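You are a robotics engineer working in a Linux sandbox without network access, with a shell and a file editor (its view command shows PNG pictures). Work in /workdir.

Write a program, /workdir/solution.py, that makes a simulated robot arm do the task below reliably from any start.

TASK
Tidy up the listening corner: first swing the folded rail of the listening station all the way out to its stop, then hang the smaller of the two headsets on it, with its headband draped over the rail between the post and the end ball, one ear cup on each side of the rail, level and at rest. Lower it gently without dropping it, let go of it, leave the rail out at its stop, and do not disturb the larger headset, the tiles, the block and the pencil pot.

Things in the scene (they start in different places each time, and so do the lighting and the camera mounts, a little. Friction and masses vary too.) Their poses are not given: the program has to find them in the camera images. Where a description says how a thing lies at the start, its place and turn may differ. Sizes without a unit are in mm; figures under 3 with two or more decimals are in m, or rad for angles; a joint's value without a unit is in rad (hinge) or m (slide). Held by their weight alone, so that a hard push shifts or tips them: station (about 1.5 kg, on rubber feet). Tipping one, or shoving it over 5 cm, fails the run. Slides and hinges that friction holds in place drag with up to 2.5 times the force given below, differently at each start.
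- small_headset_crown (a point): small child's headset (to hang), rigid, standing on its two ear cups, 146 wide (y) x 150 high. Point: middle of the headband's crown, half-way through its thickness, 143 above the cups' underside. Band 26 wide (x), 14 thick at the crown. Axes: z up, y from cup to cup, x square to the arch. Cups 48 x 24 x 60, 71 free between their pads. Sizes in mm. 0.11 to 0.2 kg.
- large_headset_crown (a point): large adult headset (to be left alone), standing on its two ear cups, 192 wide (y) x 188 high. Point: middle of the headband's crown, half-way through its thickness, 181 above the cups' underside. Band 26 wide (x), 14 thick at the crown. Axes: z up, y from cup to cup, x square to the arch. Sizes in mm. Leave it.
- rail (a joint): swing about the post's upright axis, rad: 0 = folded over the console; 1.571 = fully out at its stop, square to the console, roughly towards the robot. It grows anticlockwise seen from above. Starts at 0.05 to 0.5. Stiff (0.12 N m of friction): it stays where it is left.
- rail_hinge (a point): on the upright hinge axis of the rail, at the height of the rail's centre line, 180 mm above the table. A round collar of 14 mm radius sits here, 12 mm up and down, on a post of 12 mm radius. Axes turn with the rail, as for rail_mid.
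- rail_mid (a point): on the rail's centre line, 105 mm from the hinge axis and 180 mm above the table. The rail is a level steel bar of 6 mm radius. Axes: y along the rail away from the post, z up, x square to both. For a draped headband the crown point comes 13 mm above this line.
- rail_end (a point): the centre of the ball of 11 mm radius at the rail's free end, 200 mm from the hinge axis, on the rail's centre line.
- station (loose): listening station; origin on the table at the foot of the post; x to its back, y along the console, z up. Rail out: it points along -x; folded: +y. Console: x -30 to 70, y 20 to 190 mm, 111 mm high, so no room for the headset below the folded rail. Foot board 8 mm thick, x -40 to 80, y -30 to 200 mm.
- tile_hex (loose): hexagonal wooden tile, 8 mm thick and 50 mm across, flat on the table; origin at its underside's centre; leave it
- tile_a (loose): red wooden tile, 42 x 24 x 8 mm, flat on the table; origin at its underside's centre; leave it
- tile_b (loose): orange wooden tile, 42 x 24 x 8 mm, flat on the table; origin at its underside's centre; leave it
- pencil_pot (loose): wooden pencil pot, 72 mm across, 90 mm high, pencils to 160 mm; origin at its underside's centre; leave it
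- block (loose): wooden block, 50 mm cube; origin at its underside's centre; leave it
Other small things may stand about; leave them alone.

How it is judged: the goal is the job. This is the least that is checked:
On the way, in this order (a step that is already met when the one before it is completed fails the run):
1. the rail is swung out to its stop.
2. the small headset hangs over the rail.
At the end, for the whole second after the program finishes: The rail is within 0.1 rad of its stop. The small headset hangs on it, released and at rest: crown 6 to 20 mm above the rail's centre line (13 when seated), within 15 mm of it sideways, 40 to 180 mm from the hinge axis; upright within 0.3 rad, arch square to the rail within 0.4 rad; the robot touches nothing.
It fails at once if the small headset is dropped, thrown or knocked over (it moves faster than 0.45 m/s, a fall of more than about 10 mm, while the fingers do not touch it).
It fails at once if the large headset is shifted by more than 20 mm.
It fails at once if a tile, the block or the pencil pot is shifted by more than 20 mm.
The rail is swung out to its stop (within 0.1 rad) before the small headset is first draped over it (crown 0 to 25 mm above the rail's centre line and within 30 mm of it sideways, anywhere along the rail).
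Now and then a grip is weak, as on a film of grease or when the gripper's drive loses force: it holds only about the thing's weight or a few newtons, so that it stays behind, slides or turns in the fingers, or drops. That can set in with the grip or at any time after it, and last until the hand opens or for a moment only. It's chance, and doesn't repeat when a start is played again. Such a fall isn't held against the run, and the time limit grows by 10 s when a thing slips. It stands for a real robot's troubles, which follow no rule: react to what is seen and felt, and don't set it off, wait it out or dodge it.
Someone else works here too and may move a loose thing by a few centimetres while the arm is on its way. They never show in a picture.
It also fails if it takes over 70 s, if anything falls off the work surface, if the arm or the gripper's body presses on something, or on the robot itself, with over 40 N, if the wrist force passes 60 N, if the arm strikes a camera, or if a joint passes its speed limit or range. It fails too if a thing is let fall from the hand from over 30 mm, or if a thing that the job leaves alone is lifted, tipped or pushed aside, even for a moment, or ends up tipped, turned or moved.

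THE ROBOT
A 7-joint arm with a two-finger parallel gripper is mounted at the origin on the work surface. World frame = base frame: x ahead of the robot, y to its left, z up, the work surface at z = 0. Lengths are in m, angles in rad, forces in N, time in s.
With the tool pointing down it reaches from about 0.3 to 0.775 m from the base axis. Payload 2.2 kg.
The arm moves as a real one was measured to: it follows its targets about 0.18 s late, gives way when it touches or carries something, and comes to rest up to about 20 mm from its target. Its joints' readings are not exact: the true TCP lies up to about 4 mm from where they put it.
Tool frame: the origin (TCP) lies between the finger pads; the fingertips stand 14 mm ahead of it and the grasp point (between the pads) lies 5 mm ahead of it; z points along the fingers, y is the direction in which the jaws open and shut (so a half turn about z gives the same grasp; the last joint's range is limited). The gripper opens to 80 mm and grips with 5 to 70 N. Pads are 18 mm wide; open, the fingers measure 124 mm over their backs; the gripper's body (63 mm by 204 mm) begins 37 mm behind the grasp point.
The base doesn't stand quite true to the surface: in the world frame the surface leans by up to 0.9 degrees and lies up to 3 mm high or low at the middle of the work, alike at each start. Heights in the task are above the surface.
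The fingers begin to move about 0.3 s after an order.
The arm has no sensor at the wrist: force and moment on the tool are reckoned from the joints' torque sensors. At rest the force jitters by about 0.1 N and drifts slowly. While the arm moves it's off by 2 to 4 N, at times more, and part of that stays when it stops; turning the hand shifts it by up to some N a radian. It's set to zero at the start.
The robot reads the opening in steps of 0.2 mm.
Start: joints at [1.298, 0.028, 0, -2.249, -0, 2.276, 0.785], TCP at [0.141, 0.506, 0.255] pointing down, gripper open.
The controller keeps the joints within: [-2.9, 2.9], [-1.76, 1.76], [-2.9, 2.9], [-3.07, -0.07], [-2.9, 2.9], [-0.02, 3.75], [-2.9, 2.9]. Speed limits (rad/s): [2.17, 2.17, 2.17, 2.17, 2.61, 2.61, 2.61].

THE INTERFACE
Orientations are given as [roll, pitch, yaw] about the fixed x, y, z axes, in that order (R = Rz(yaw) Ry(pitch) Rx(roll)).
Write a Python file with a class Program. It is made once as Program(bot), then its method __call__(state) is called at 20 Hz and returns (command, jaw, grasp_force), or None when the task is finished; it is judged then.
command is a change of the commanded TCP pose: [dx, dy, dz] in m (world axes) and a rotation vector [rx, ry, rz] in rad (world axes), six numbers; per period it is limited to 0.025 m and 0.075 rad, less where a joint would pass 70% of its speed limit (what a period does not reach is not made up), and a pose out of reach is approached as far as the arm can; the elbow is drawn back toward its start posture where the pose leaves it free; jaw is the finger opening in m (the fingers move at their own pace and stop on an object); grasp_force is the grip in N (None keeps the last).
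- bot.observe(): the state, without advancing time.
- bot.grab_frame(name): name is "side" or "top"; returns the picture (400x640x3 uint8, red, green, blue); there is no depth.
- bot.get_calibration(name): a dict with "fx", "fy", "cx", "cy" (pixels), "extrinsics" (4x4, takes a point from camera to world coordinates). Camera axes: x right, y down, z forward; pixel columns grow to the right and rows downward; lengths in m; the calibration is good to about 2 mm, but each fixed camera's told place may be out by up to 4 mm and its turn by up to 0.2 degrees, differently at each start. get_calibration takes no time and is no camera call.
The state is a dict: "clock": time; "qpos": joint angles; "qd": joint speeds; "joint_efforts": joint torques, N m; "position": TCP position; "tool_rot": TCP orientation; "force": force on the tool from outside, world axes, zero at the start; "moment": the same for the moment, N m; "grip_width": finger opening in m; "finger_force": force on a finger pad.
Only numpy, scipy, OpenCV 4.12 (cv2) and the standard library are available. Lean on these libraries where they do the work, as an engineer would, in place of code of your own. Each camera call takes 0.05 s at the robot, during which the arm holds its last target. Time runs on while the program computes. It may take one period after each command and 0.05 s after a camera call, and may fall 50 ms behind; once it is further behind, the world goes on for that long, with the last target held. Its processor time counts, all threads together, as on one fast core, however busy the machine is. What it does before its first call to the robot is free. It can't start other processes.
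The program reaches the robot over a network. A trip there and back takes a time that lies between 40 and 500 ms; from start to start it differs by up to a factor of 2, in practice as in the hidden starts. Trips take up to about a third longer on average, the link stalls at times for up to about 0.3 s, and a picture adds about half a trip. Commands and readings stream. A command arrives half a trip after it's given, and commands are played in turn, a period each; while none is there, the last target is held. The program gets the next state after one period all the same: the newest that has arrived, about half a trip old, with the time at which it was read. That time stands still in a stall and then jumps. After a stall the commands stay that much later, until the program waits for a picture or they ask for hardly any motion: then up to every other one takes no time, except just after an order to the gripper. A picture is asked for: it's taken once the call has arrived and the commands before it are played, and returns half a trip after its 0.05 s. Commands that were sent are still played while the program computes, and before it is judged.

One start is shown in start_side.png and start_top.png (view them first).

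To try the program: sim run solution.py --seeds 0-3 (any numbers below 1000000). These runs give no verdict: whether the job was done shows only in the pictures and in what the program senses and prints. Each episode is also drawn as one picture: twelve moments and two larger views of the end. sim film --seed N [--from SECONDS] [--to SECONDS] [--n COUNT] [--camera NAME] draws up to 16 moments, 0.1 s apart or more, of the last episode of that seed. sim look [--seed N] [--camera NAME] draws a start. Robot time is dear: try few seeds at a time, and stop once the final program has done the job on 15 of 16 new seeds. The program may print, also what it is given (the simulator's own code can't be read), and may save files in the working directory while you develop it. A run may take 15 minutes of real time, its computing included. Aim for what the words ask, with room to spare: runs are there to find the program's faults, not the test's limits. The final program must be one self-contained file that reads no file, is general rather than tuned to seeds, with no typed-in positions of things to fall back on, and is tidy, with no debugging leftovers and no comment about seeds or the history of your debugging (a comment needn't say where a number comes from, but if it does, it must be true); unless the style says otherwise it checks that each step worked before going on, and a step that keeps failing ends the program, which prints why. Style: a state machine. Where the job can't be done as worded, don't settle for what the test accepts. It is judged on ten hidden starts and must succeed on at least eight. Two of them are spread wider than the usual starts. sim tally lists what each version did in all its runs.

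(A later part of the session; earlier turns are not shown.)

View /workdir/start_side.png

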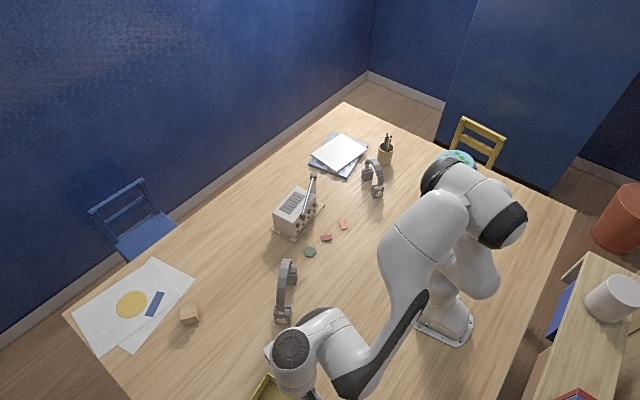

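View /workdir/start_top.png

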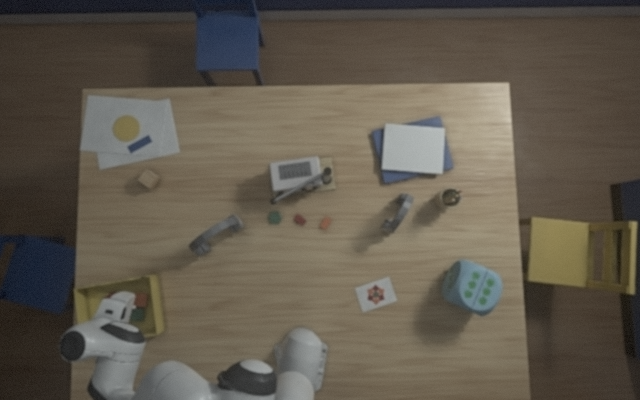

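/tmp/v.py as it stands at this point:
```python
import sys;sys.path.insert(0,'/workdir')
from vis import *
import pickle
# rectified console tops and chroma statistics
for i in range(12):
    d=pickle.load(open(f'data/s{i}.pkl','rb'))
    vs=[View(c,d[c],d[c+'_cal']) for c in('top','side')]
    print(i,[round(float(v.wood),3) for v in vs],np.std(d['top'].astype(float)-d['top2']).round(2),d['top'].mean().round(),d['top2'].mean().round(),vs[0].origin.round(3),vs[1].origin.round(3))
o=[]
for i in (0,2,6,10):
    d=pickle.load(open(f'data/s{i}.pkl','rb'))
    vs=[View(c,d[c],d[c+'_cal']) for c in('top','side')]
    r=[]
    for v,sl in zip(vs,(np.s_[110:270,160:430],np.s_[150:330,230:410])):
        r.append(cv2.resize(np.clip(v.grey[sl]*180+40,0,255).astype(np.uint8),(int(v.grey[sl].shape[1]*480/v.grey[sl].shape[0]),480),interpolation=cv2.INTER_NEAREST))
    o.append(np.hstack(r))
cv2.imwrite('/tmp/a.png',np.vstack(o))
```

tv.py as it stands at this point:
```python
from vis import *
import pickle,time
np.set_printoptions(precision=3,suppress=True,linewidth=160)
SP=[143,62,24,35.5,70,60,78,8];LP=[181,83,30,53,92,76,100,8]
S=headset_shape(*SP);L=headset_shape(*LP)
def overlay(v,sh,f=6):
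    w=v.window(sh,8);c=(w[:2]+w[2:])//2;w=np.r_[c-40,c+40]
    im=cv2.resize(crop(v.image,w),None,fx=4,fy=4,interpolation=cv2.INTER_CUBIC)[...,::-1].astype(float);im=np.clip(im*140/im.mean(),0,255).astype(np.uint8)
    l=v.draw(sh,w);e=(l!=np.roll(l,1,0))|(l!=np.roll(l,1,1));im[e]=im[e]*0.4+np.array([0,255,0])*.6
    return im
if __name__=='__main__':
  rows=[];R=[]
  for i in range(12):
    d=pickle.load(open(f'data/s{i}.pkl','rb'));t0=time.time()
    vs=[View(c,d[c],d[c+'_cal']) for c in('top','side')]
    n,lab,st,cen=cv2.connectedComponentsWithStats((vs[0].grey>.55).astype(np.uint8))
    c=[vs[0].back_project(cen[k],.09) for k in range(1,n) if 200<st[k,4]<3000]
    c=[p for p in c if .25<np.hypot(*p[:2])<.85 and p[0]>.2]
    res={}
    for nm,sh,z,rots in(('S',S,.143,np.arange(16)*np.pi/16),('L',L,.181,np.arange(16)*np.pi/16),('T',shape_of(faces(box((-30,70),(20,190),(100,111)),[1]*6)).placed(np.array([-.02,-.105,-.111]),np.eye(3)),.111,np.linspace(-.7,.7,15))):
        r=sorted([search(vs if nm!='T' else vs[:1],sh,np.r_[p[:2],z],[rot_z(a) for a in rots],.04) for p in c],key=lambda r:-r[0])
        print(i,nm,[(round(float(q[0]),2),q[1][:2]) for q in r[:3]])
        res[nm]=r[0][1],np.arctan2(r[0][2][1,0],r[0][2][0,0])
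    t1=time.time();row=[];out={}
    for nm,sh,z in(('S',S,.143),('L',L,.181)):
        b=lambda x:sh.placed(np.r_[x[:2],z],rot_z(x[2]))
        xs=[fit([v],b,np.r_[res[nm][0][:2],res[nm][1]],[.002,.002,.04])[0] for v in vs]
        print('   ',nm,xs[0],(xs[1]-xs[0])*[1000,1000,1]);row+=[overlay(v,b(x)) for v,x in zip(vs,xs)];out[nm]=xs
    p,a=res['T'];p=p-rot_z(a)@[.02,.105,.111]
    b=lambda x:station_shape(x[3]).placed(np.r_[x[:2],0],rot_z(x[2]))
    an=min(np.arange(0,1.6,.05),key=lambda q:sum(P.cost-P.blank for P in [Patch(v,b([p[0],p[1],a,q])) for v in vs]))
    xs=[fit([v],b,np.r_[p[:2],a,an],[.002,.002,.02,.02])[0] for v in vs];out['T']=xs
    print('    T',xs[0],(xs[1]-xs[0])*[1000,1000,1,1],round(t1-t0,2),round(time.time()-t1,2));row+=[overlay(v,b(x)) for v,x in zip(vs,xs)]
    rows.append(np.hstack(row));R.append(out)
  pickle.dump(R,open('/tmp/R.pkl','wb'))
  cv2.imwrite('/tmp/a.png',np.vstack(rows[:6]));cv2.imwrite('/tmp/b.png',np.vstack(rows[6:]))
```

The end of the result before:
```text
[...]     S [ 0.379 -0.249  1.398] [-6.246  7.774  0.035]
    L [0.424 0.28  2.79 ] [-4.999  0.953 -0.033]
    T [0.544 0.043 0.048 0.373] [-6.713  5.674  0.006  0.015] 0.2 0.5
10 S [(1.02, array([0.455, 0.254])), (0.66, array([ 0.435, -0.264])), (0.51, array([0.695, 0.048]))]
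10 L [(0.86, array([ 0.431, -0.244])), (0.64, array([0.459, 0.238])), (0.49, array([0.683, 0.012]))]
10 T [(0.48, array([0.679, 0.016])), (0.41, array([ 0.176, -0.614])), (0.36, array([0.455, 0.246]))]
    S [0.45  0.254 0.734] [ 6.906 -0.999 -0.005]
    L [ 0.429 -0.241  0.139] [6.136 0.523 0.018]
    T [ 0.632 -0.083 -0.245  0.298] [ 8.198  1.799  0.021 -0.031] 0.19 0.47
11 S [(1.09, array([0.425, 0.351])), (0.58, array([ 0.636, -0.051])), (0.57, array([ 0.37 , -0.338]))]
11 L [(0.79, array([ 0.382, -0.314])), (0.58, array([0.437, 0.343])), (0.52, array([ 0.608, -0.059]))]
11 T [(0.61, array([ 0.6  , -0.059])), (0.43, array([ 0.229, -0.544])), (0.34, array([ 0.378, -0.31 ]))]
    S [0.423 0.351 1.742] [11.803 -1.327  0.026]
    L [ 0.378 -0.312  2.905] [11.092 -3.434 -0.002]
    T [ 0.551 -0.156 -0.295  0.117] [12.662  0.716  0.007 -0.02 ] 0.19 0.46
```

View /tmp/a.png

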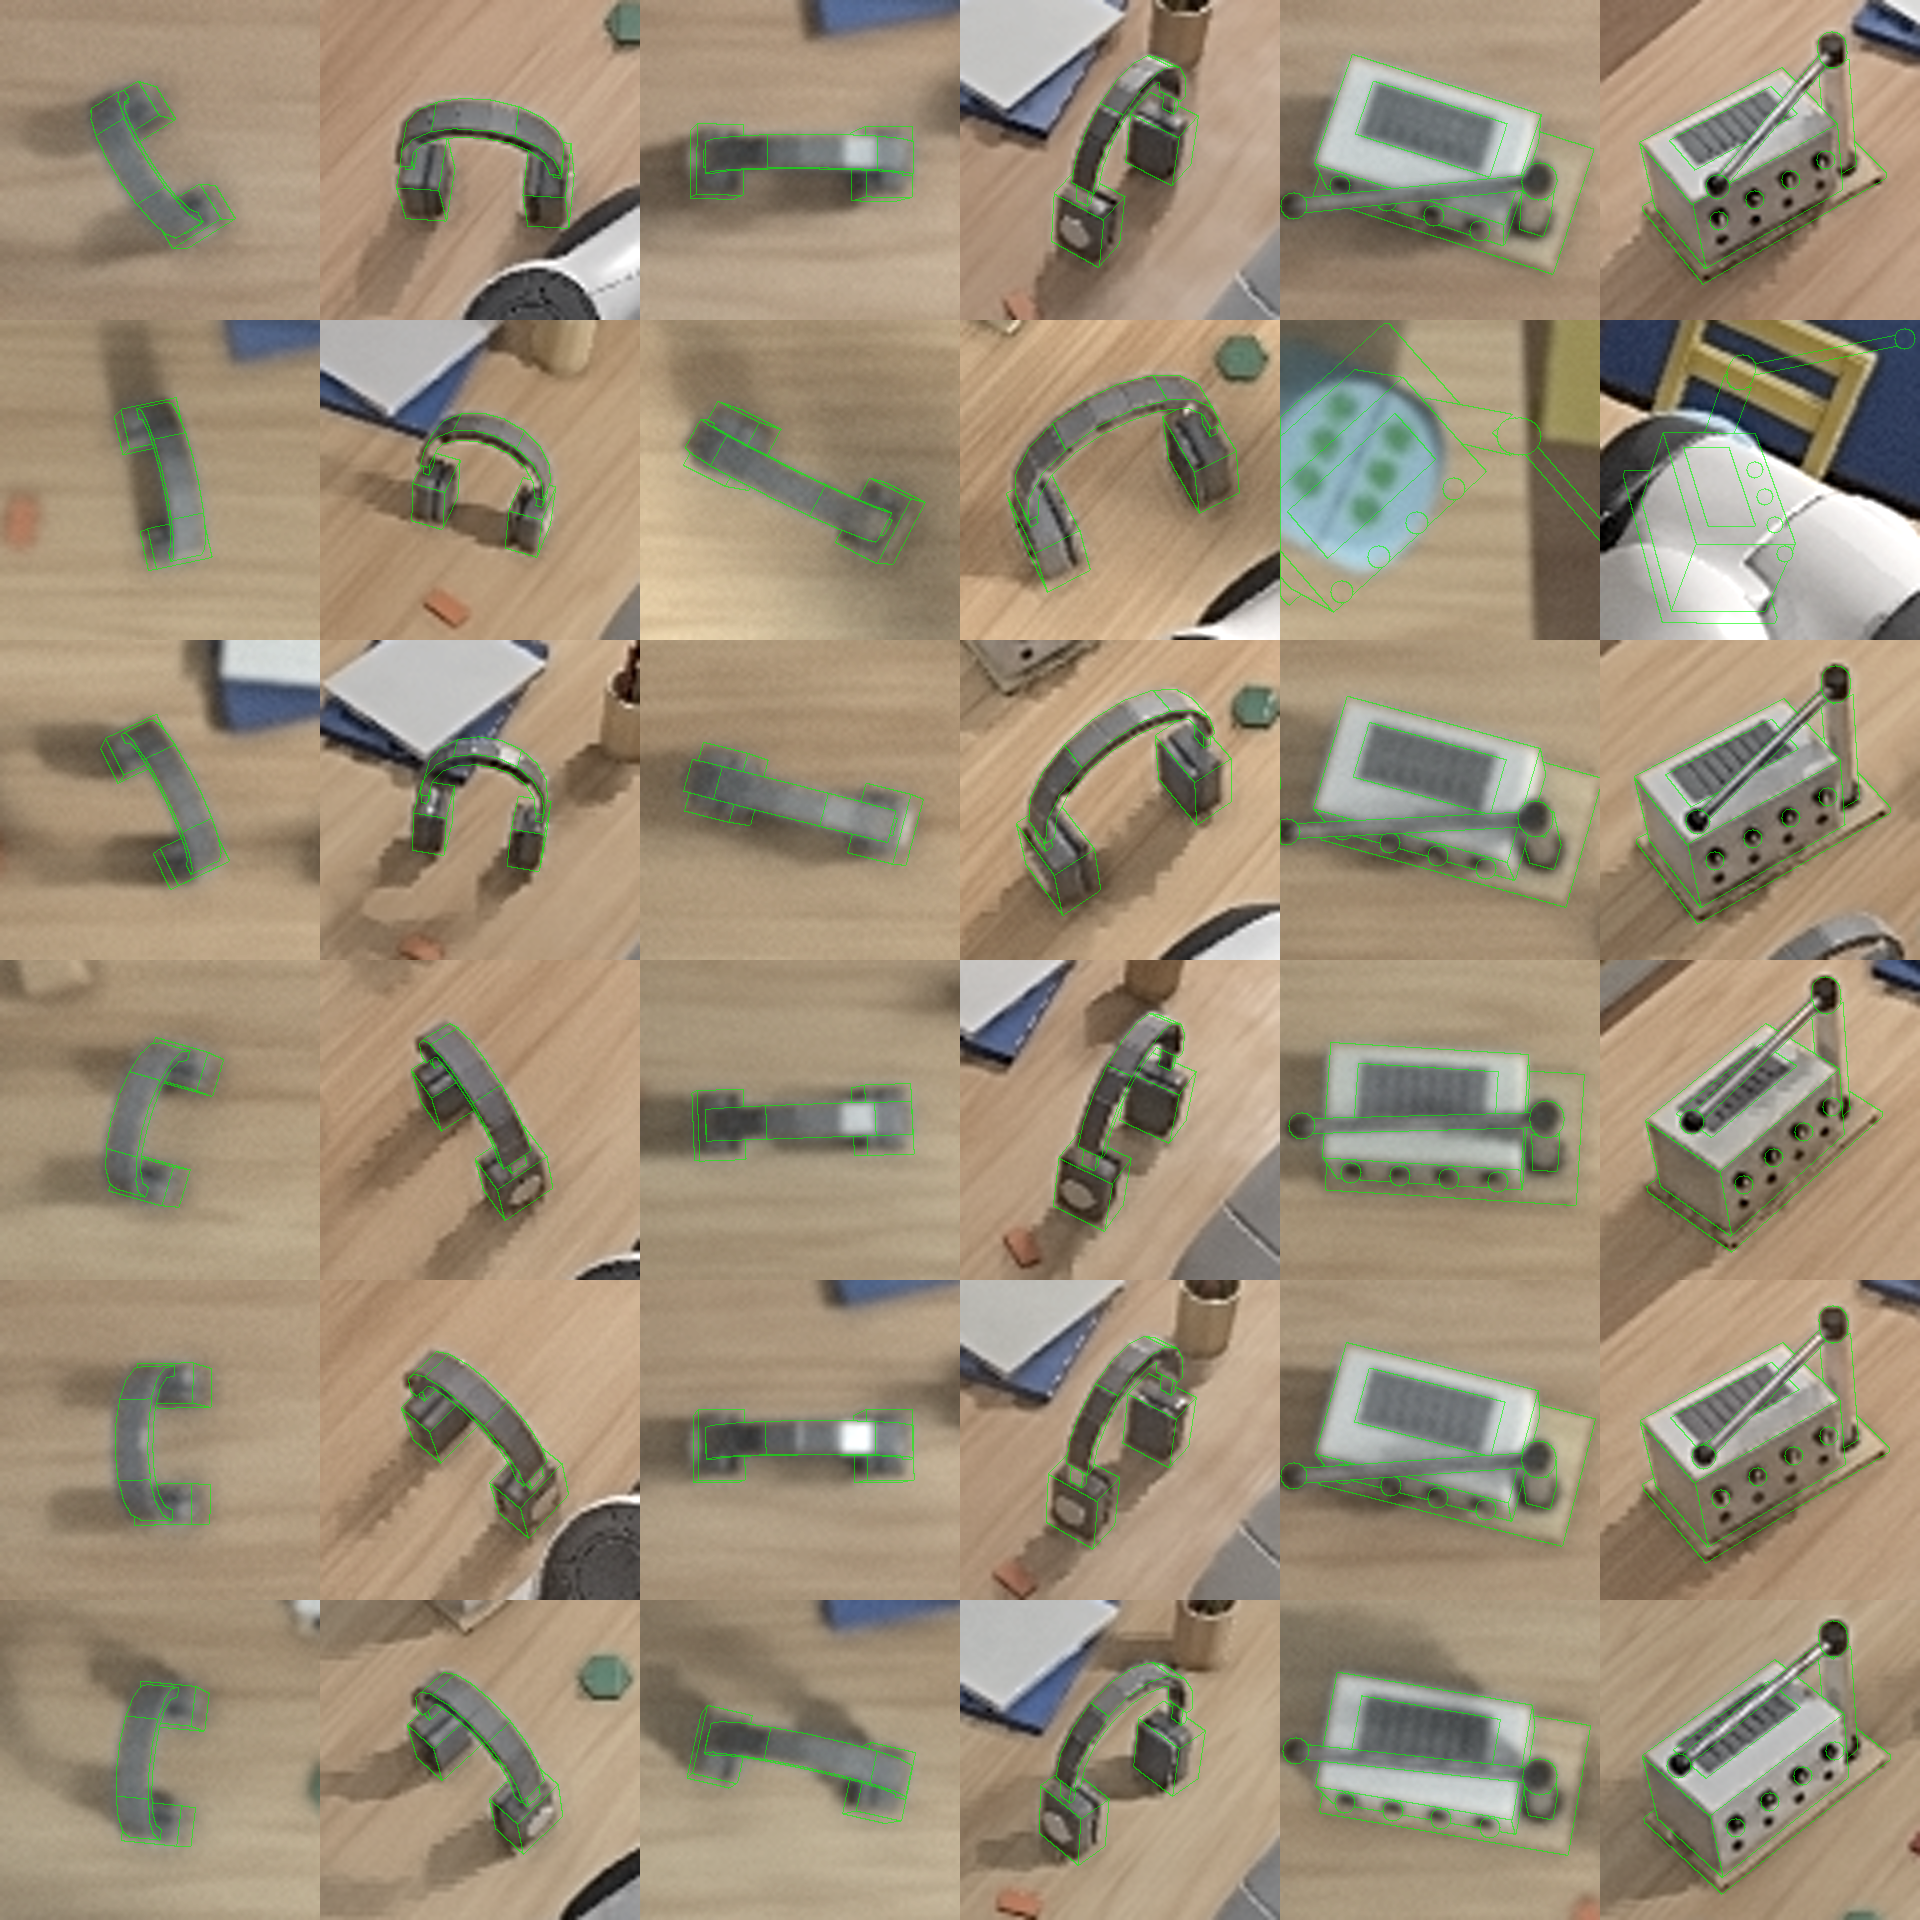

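```bash
cd /workdir; cat > exp1.py <<'E'
import numpy as np, pickle
from scipy.spatial.transform import Rotation as Ro
class Program:
    def __init__(s,bot):
        s.bot=bot; s.log=[]; s.fr=[]; s.g=s.run(); s.jaw=0.0; s.tag=''
        s.p=np.array([.141,.506,.255]); s.R=Ro.from_euler('xyz',[np.pi,0,1.298])
    def go(s,p,yaw,v,stop=None):
        p=np.array(p,float);R=Ro.from_euler('xyz',[np.pi,0,yaw]);p0=s.p.copy();R0=s.R;rv=(R*R0.inv()).as_rotvec()
        n=int(max(np.linalg.norm(p-p0)/v,np.linalg.norm(rv)/0.8)*20)+1
        for k in range(1,n+1):
            u=k/n
            if v>.1:u=u*u*(3-2*u)
            yield p0+(p-p0)*u,Ro.from_rotvec(rv*u)*R0
            if stop and stop():return
    def wait(s,t):
        for _ in range(int(t*20)): yield s.p,s.R
    def snap(s):
        s.fr.append(dict(state=s.st,**{c:s.bot.grab_frame(c) for c in('top','side')},**{c+'_cal':s.bot.get_calibration(c) for c in('top','side')}))
    def touch(s,x,y):
        yield from s.go([x,y,.05],0,.2); yield from s.wait(.6)
        f=s.st['force'][2]
        yield from s.go([x,y,-.02],0,.02,lambda:s.st['force'][2]-f>8); yield from s.wait(.5)
        yield from s.go([x,y,.28],0,.2)
    def run(s):
        yield from s.wait(.3)
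        yield from s.go([.40,.30,.28],.57,.25); yield from s.wait(1.2); s.snap()
        yield from s.go([.40,.30,.20],.57,.1); yield from s.wait(1.); s.snap()
        yield from s.go([.40,.30,.28],.57,.1)
        yield from s.go([.5,0,.28],1.3,.25); yield from s.wait(1.); s.snap()
        for d in ([0,-.04,0],[0,.005,0],[0,.005,0],[.005,0,0],[0,0,-.03],[0,0,.005]):
            yield from s.go(s.p+d,1.3,.02); yield from s.wait(.7)
        yield from s.go([.33,-.05,.25],1.3,.25); yield from s.wait(.7); s.snap()
        for x,y in ((.30,.1),(.57,.25),(.56,-.17),(.30,-.15)):
            yield from s.go([x,y,.28],0,.25)
            yield from s.touch(x,y)
        yield from s.go([.458,-.285,.28],-1.2,.25); yield from s.wait(1.); s.snap()
    def __call__(s,st):
        s.st=st
        r=next(s.g,None)
        if r is None:
            pickle.dump((s.log,s.fr),open('data/exp1.pkl','wb'));return None
        c=np.r_[r[0]-s.p,(r[1]*s.R.inv()).as_rotvec()];s.p,s.R=r[0].copy(),r[1]
        s.log.append(dict(st,cp=s.p,cr=s.R.as_rotvec()))
        return c,s.jaw,20
E
sim run exp1.py --seeds 0
cat > plot.py <<'E'
import numpy as np,cv2
def plot(t,panels,fn,W=1900,H=260,marks=()):
    out=[]
    for name,Y in panels:
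        Y=np.array(Y,float).reshape(len(t),-1);im=np.full((H,W,3),255,np.uint8);lo,hi=np.nanmin(Y),np.nanmax(Y)+1e-9
        X=lambda a:(60+(a-t[0])/(t[-1]-t[0])*(W-70));F=lambda y:H-15-(y-lo)/(hi-lo)*(H-30)
        st=10**np.floor(np.log10((hi-lo)/2));st*=1 if (hi-lo)/st<9 else 2
        for g in np.arange(np.ceil(lo/st)*st,hi,st):
            cv2.line(im,(60,int(F(g))),(W,int(F(g))),(220,)*3);cv2.putText(im,'%.3g'%g,(0,int(F(g))),0,.4,(0,0,0))
        for g in np.arange(np.ceil(t[0]),t[-1],1 if t[-1]-t[0]<30 else 2):
            cv2.line(im,(int(X(g)),0),(int(X(g)),H),(220,)*3);cv2.putText(im,'%d'%g,(int(X(g)),H-2),0,.4,(0,0,0))
        for k in range(Y.shape[1]):cv2.polylines(im,[np.c_[X(t),F(Y[:,k])].astype(np.int32)],False,[(0,0,220),(0,160,0),(220,0,0),(0,0,0),(200,0,200),(0,180,180),(180,180,0)][k],1,cv2.LINE_AA)
        for j,(a,n) in enumerate(marks):
            if t[0]<=a<=t[-1]:cv2.putText(im,'|'+n,(int(X(a)),26+12*(j%3)),0,.4,(90,90,90))
        cv2.putText(im,name,(70,14),0,.5,(0,0,0));out.append(im)
    cv2.imwrite(fn,np.vstack(out))
E
cat > /tmp/v.py <<'E'
import sys;sys.path.insert(0,'/workdir')
from plot import *;import pickle
from scipy.spatial.transform import Rotation as Ro
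L,fr=pickle.load(open('data/exp1.pkl','rb'));g=lambda k:np.array([l[k] for l in L])
t=g('clock');e=(Ro.from_euler('xyz',g('tool_rot'))*Ro.from_rotvec(g('cr')).inv()).as_rotvec()
plot(t,[('pos',g('position')),('err mm',np.clip((g('position')-g('cp'))*1e3,-25,25)),('rot err',np.clip(e,-.06,.06)),('force',g('force')),('moment',g('moment')),('dt',np.diff(t,prepend=0))],'/tmp/a.png')
cv2.imwrite('/tmp/b.png',np.vstack([np.hstack([f['top'],f['side']]) for f in fr])[...,::-1])
E
python3 /tmp/v.py
```

View /tmp/a.png

View /tmp/b.png

```text
seed 0: ran (50.03 s, 0.05 s of it while the program computed)
  peaks (forces smoothed over 0.04 s; joint_speed as a share of its limit): {'wrist_N': 49.17, 'joint_speed': 0.7}
seed 0 drawn, picture: /workdir/pics/film_13_0.png
1 run
```

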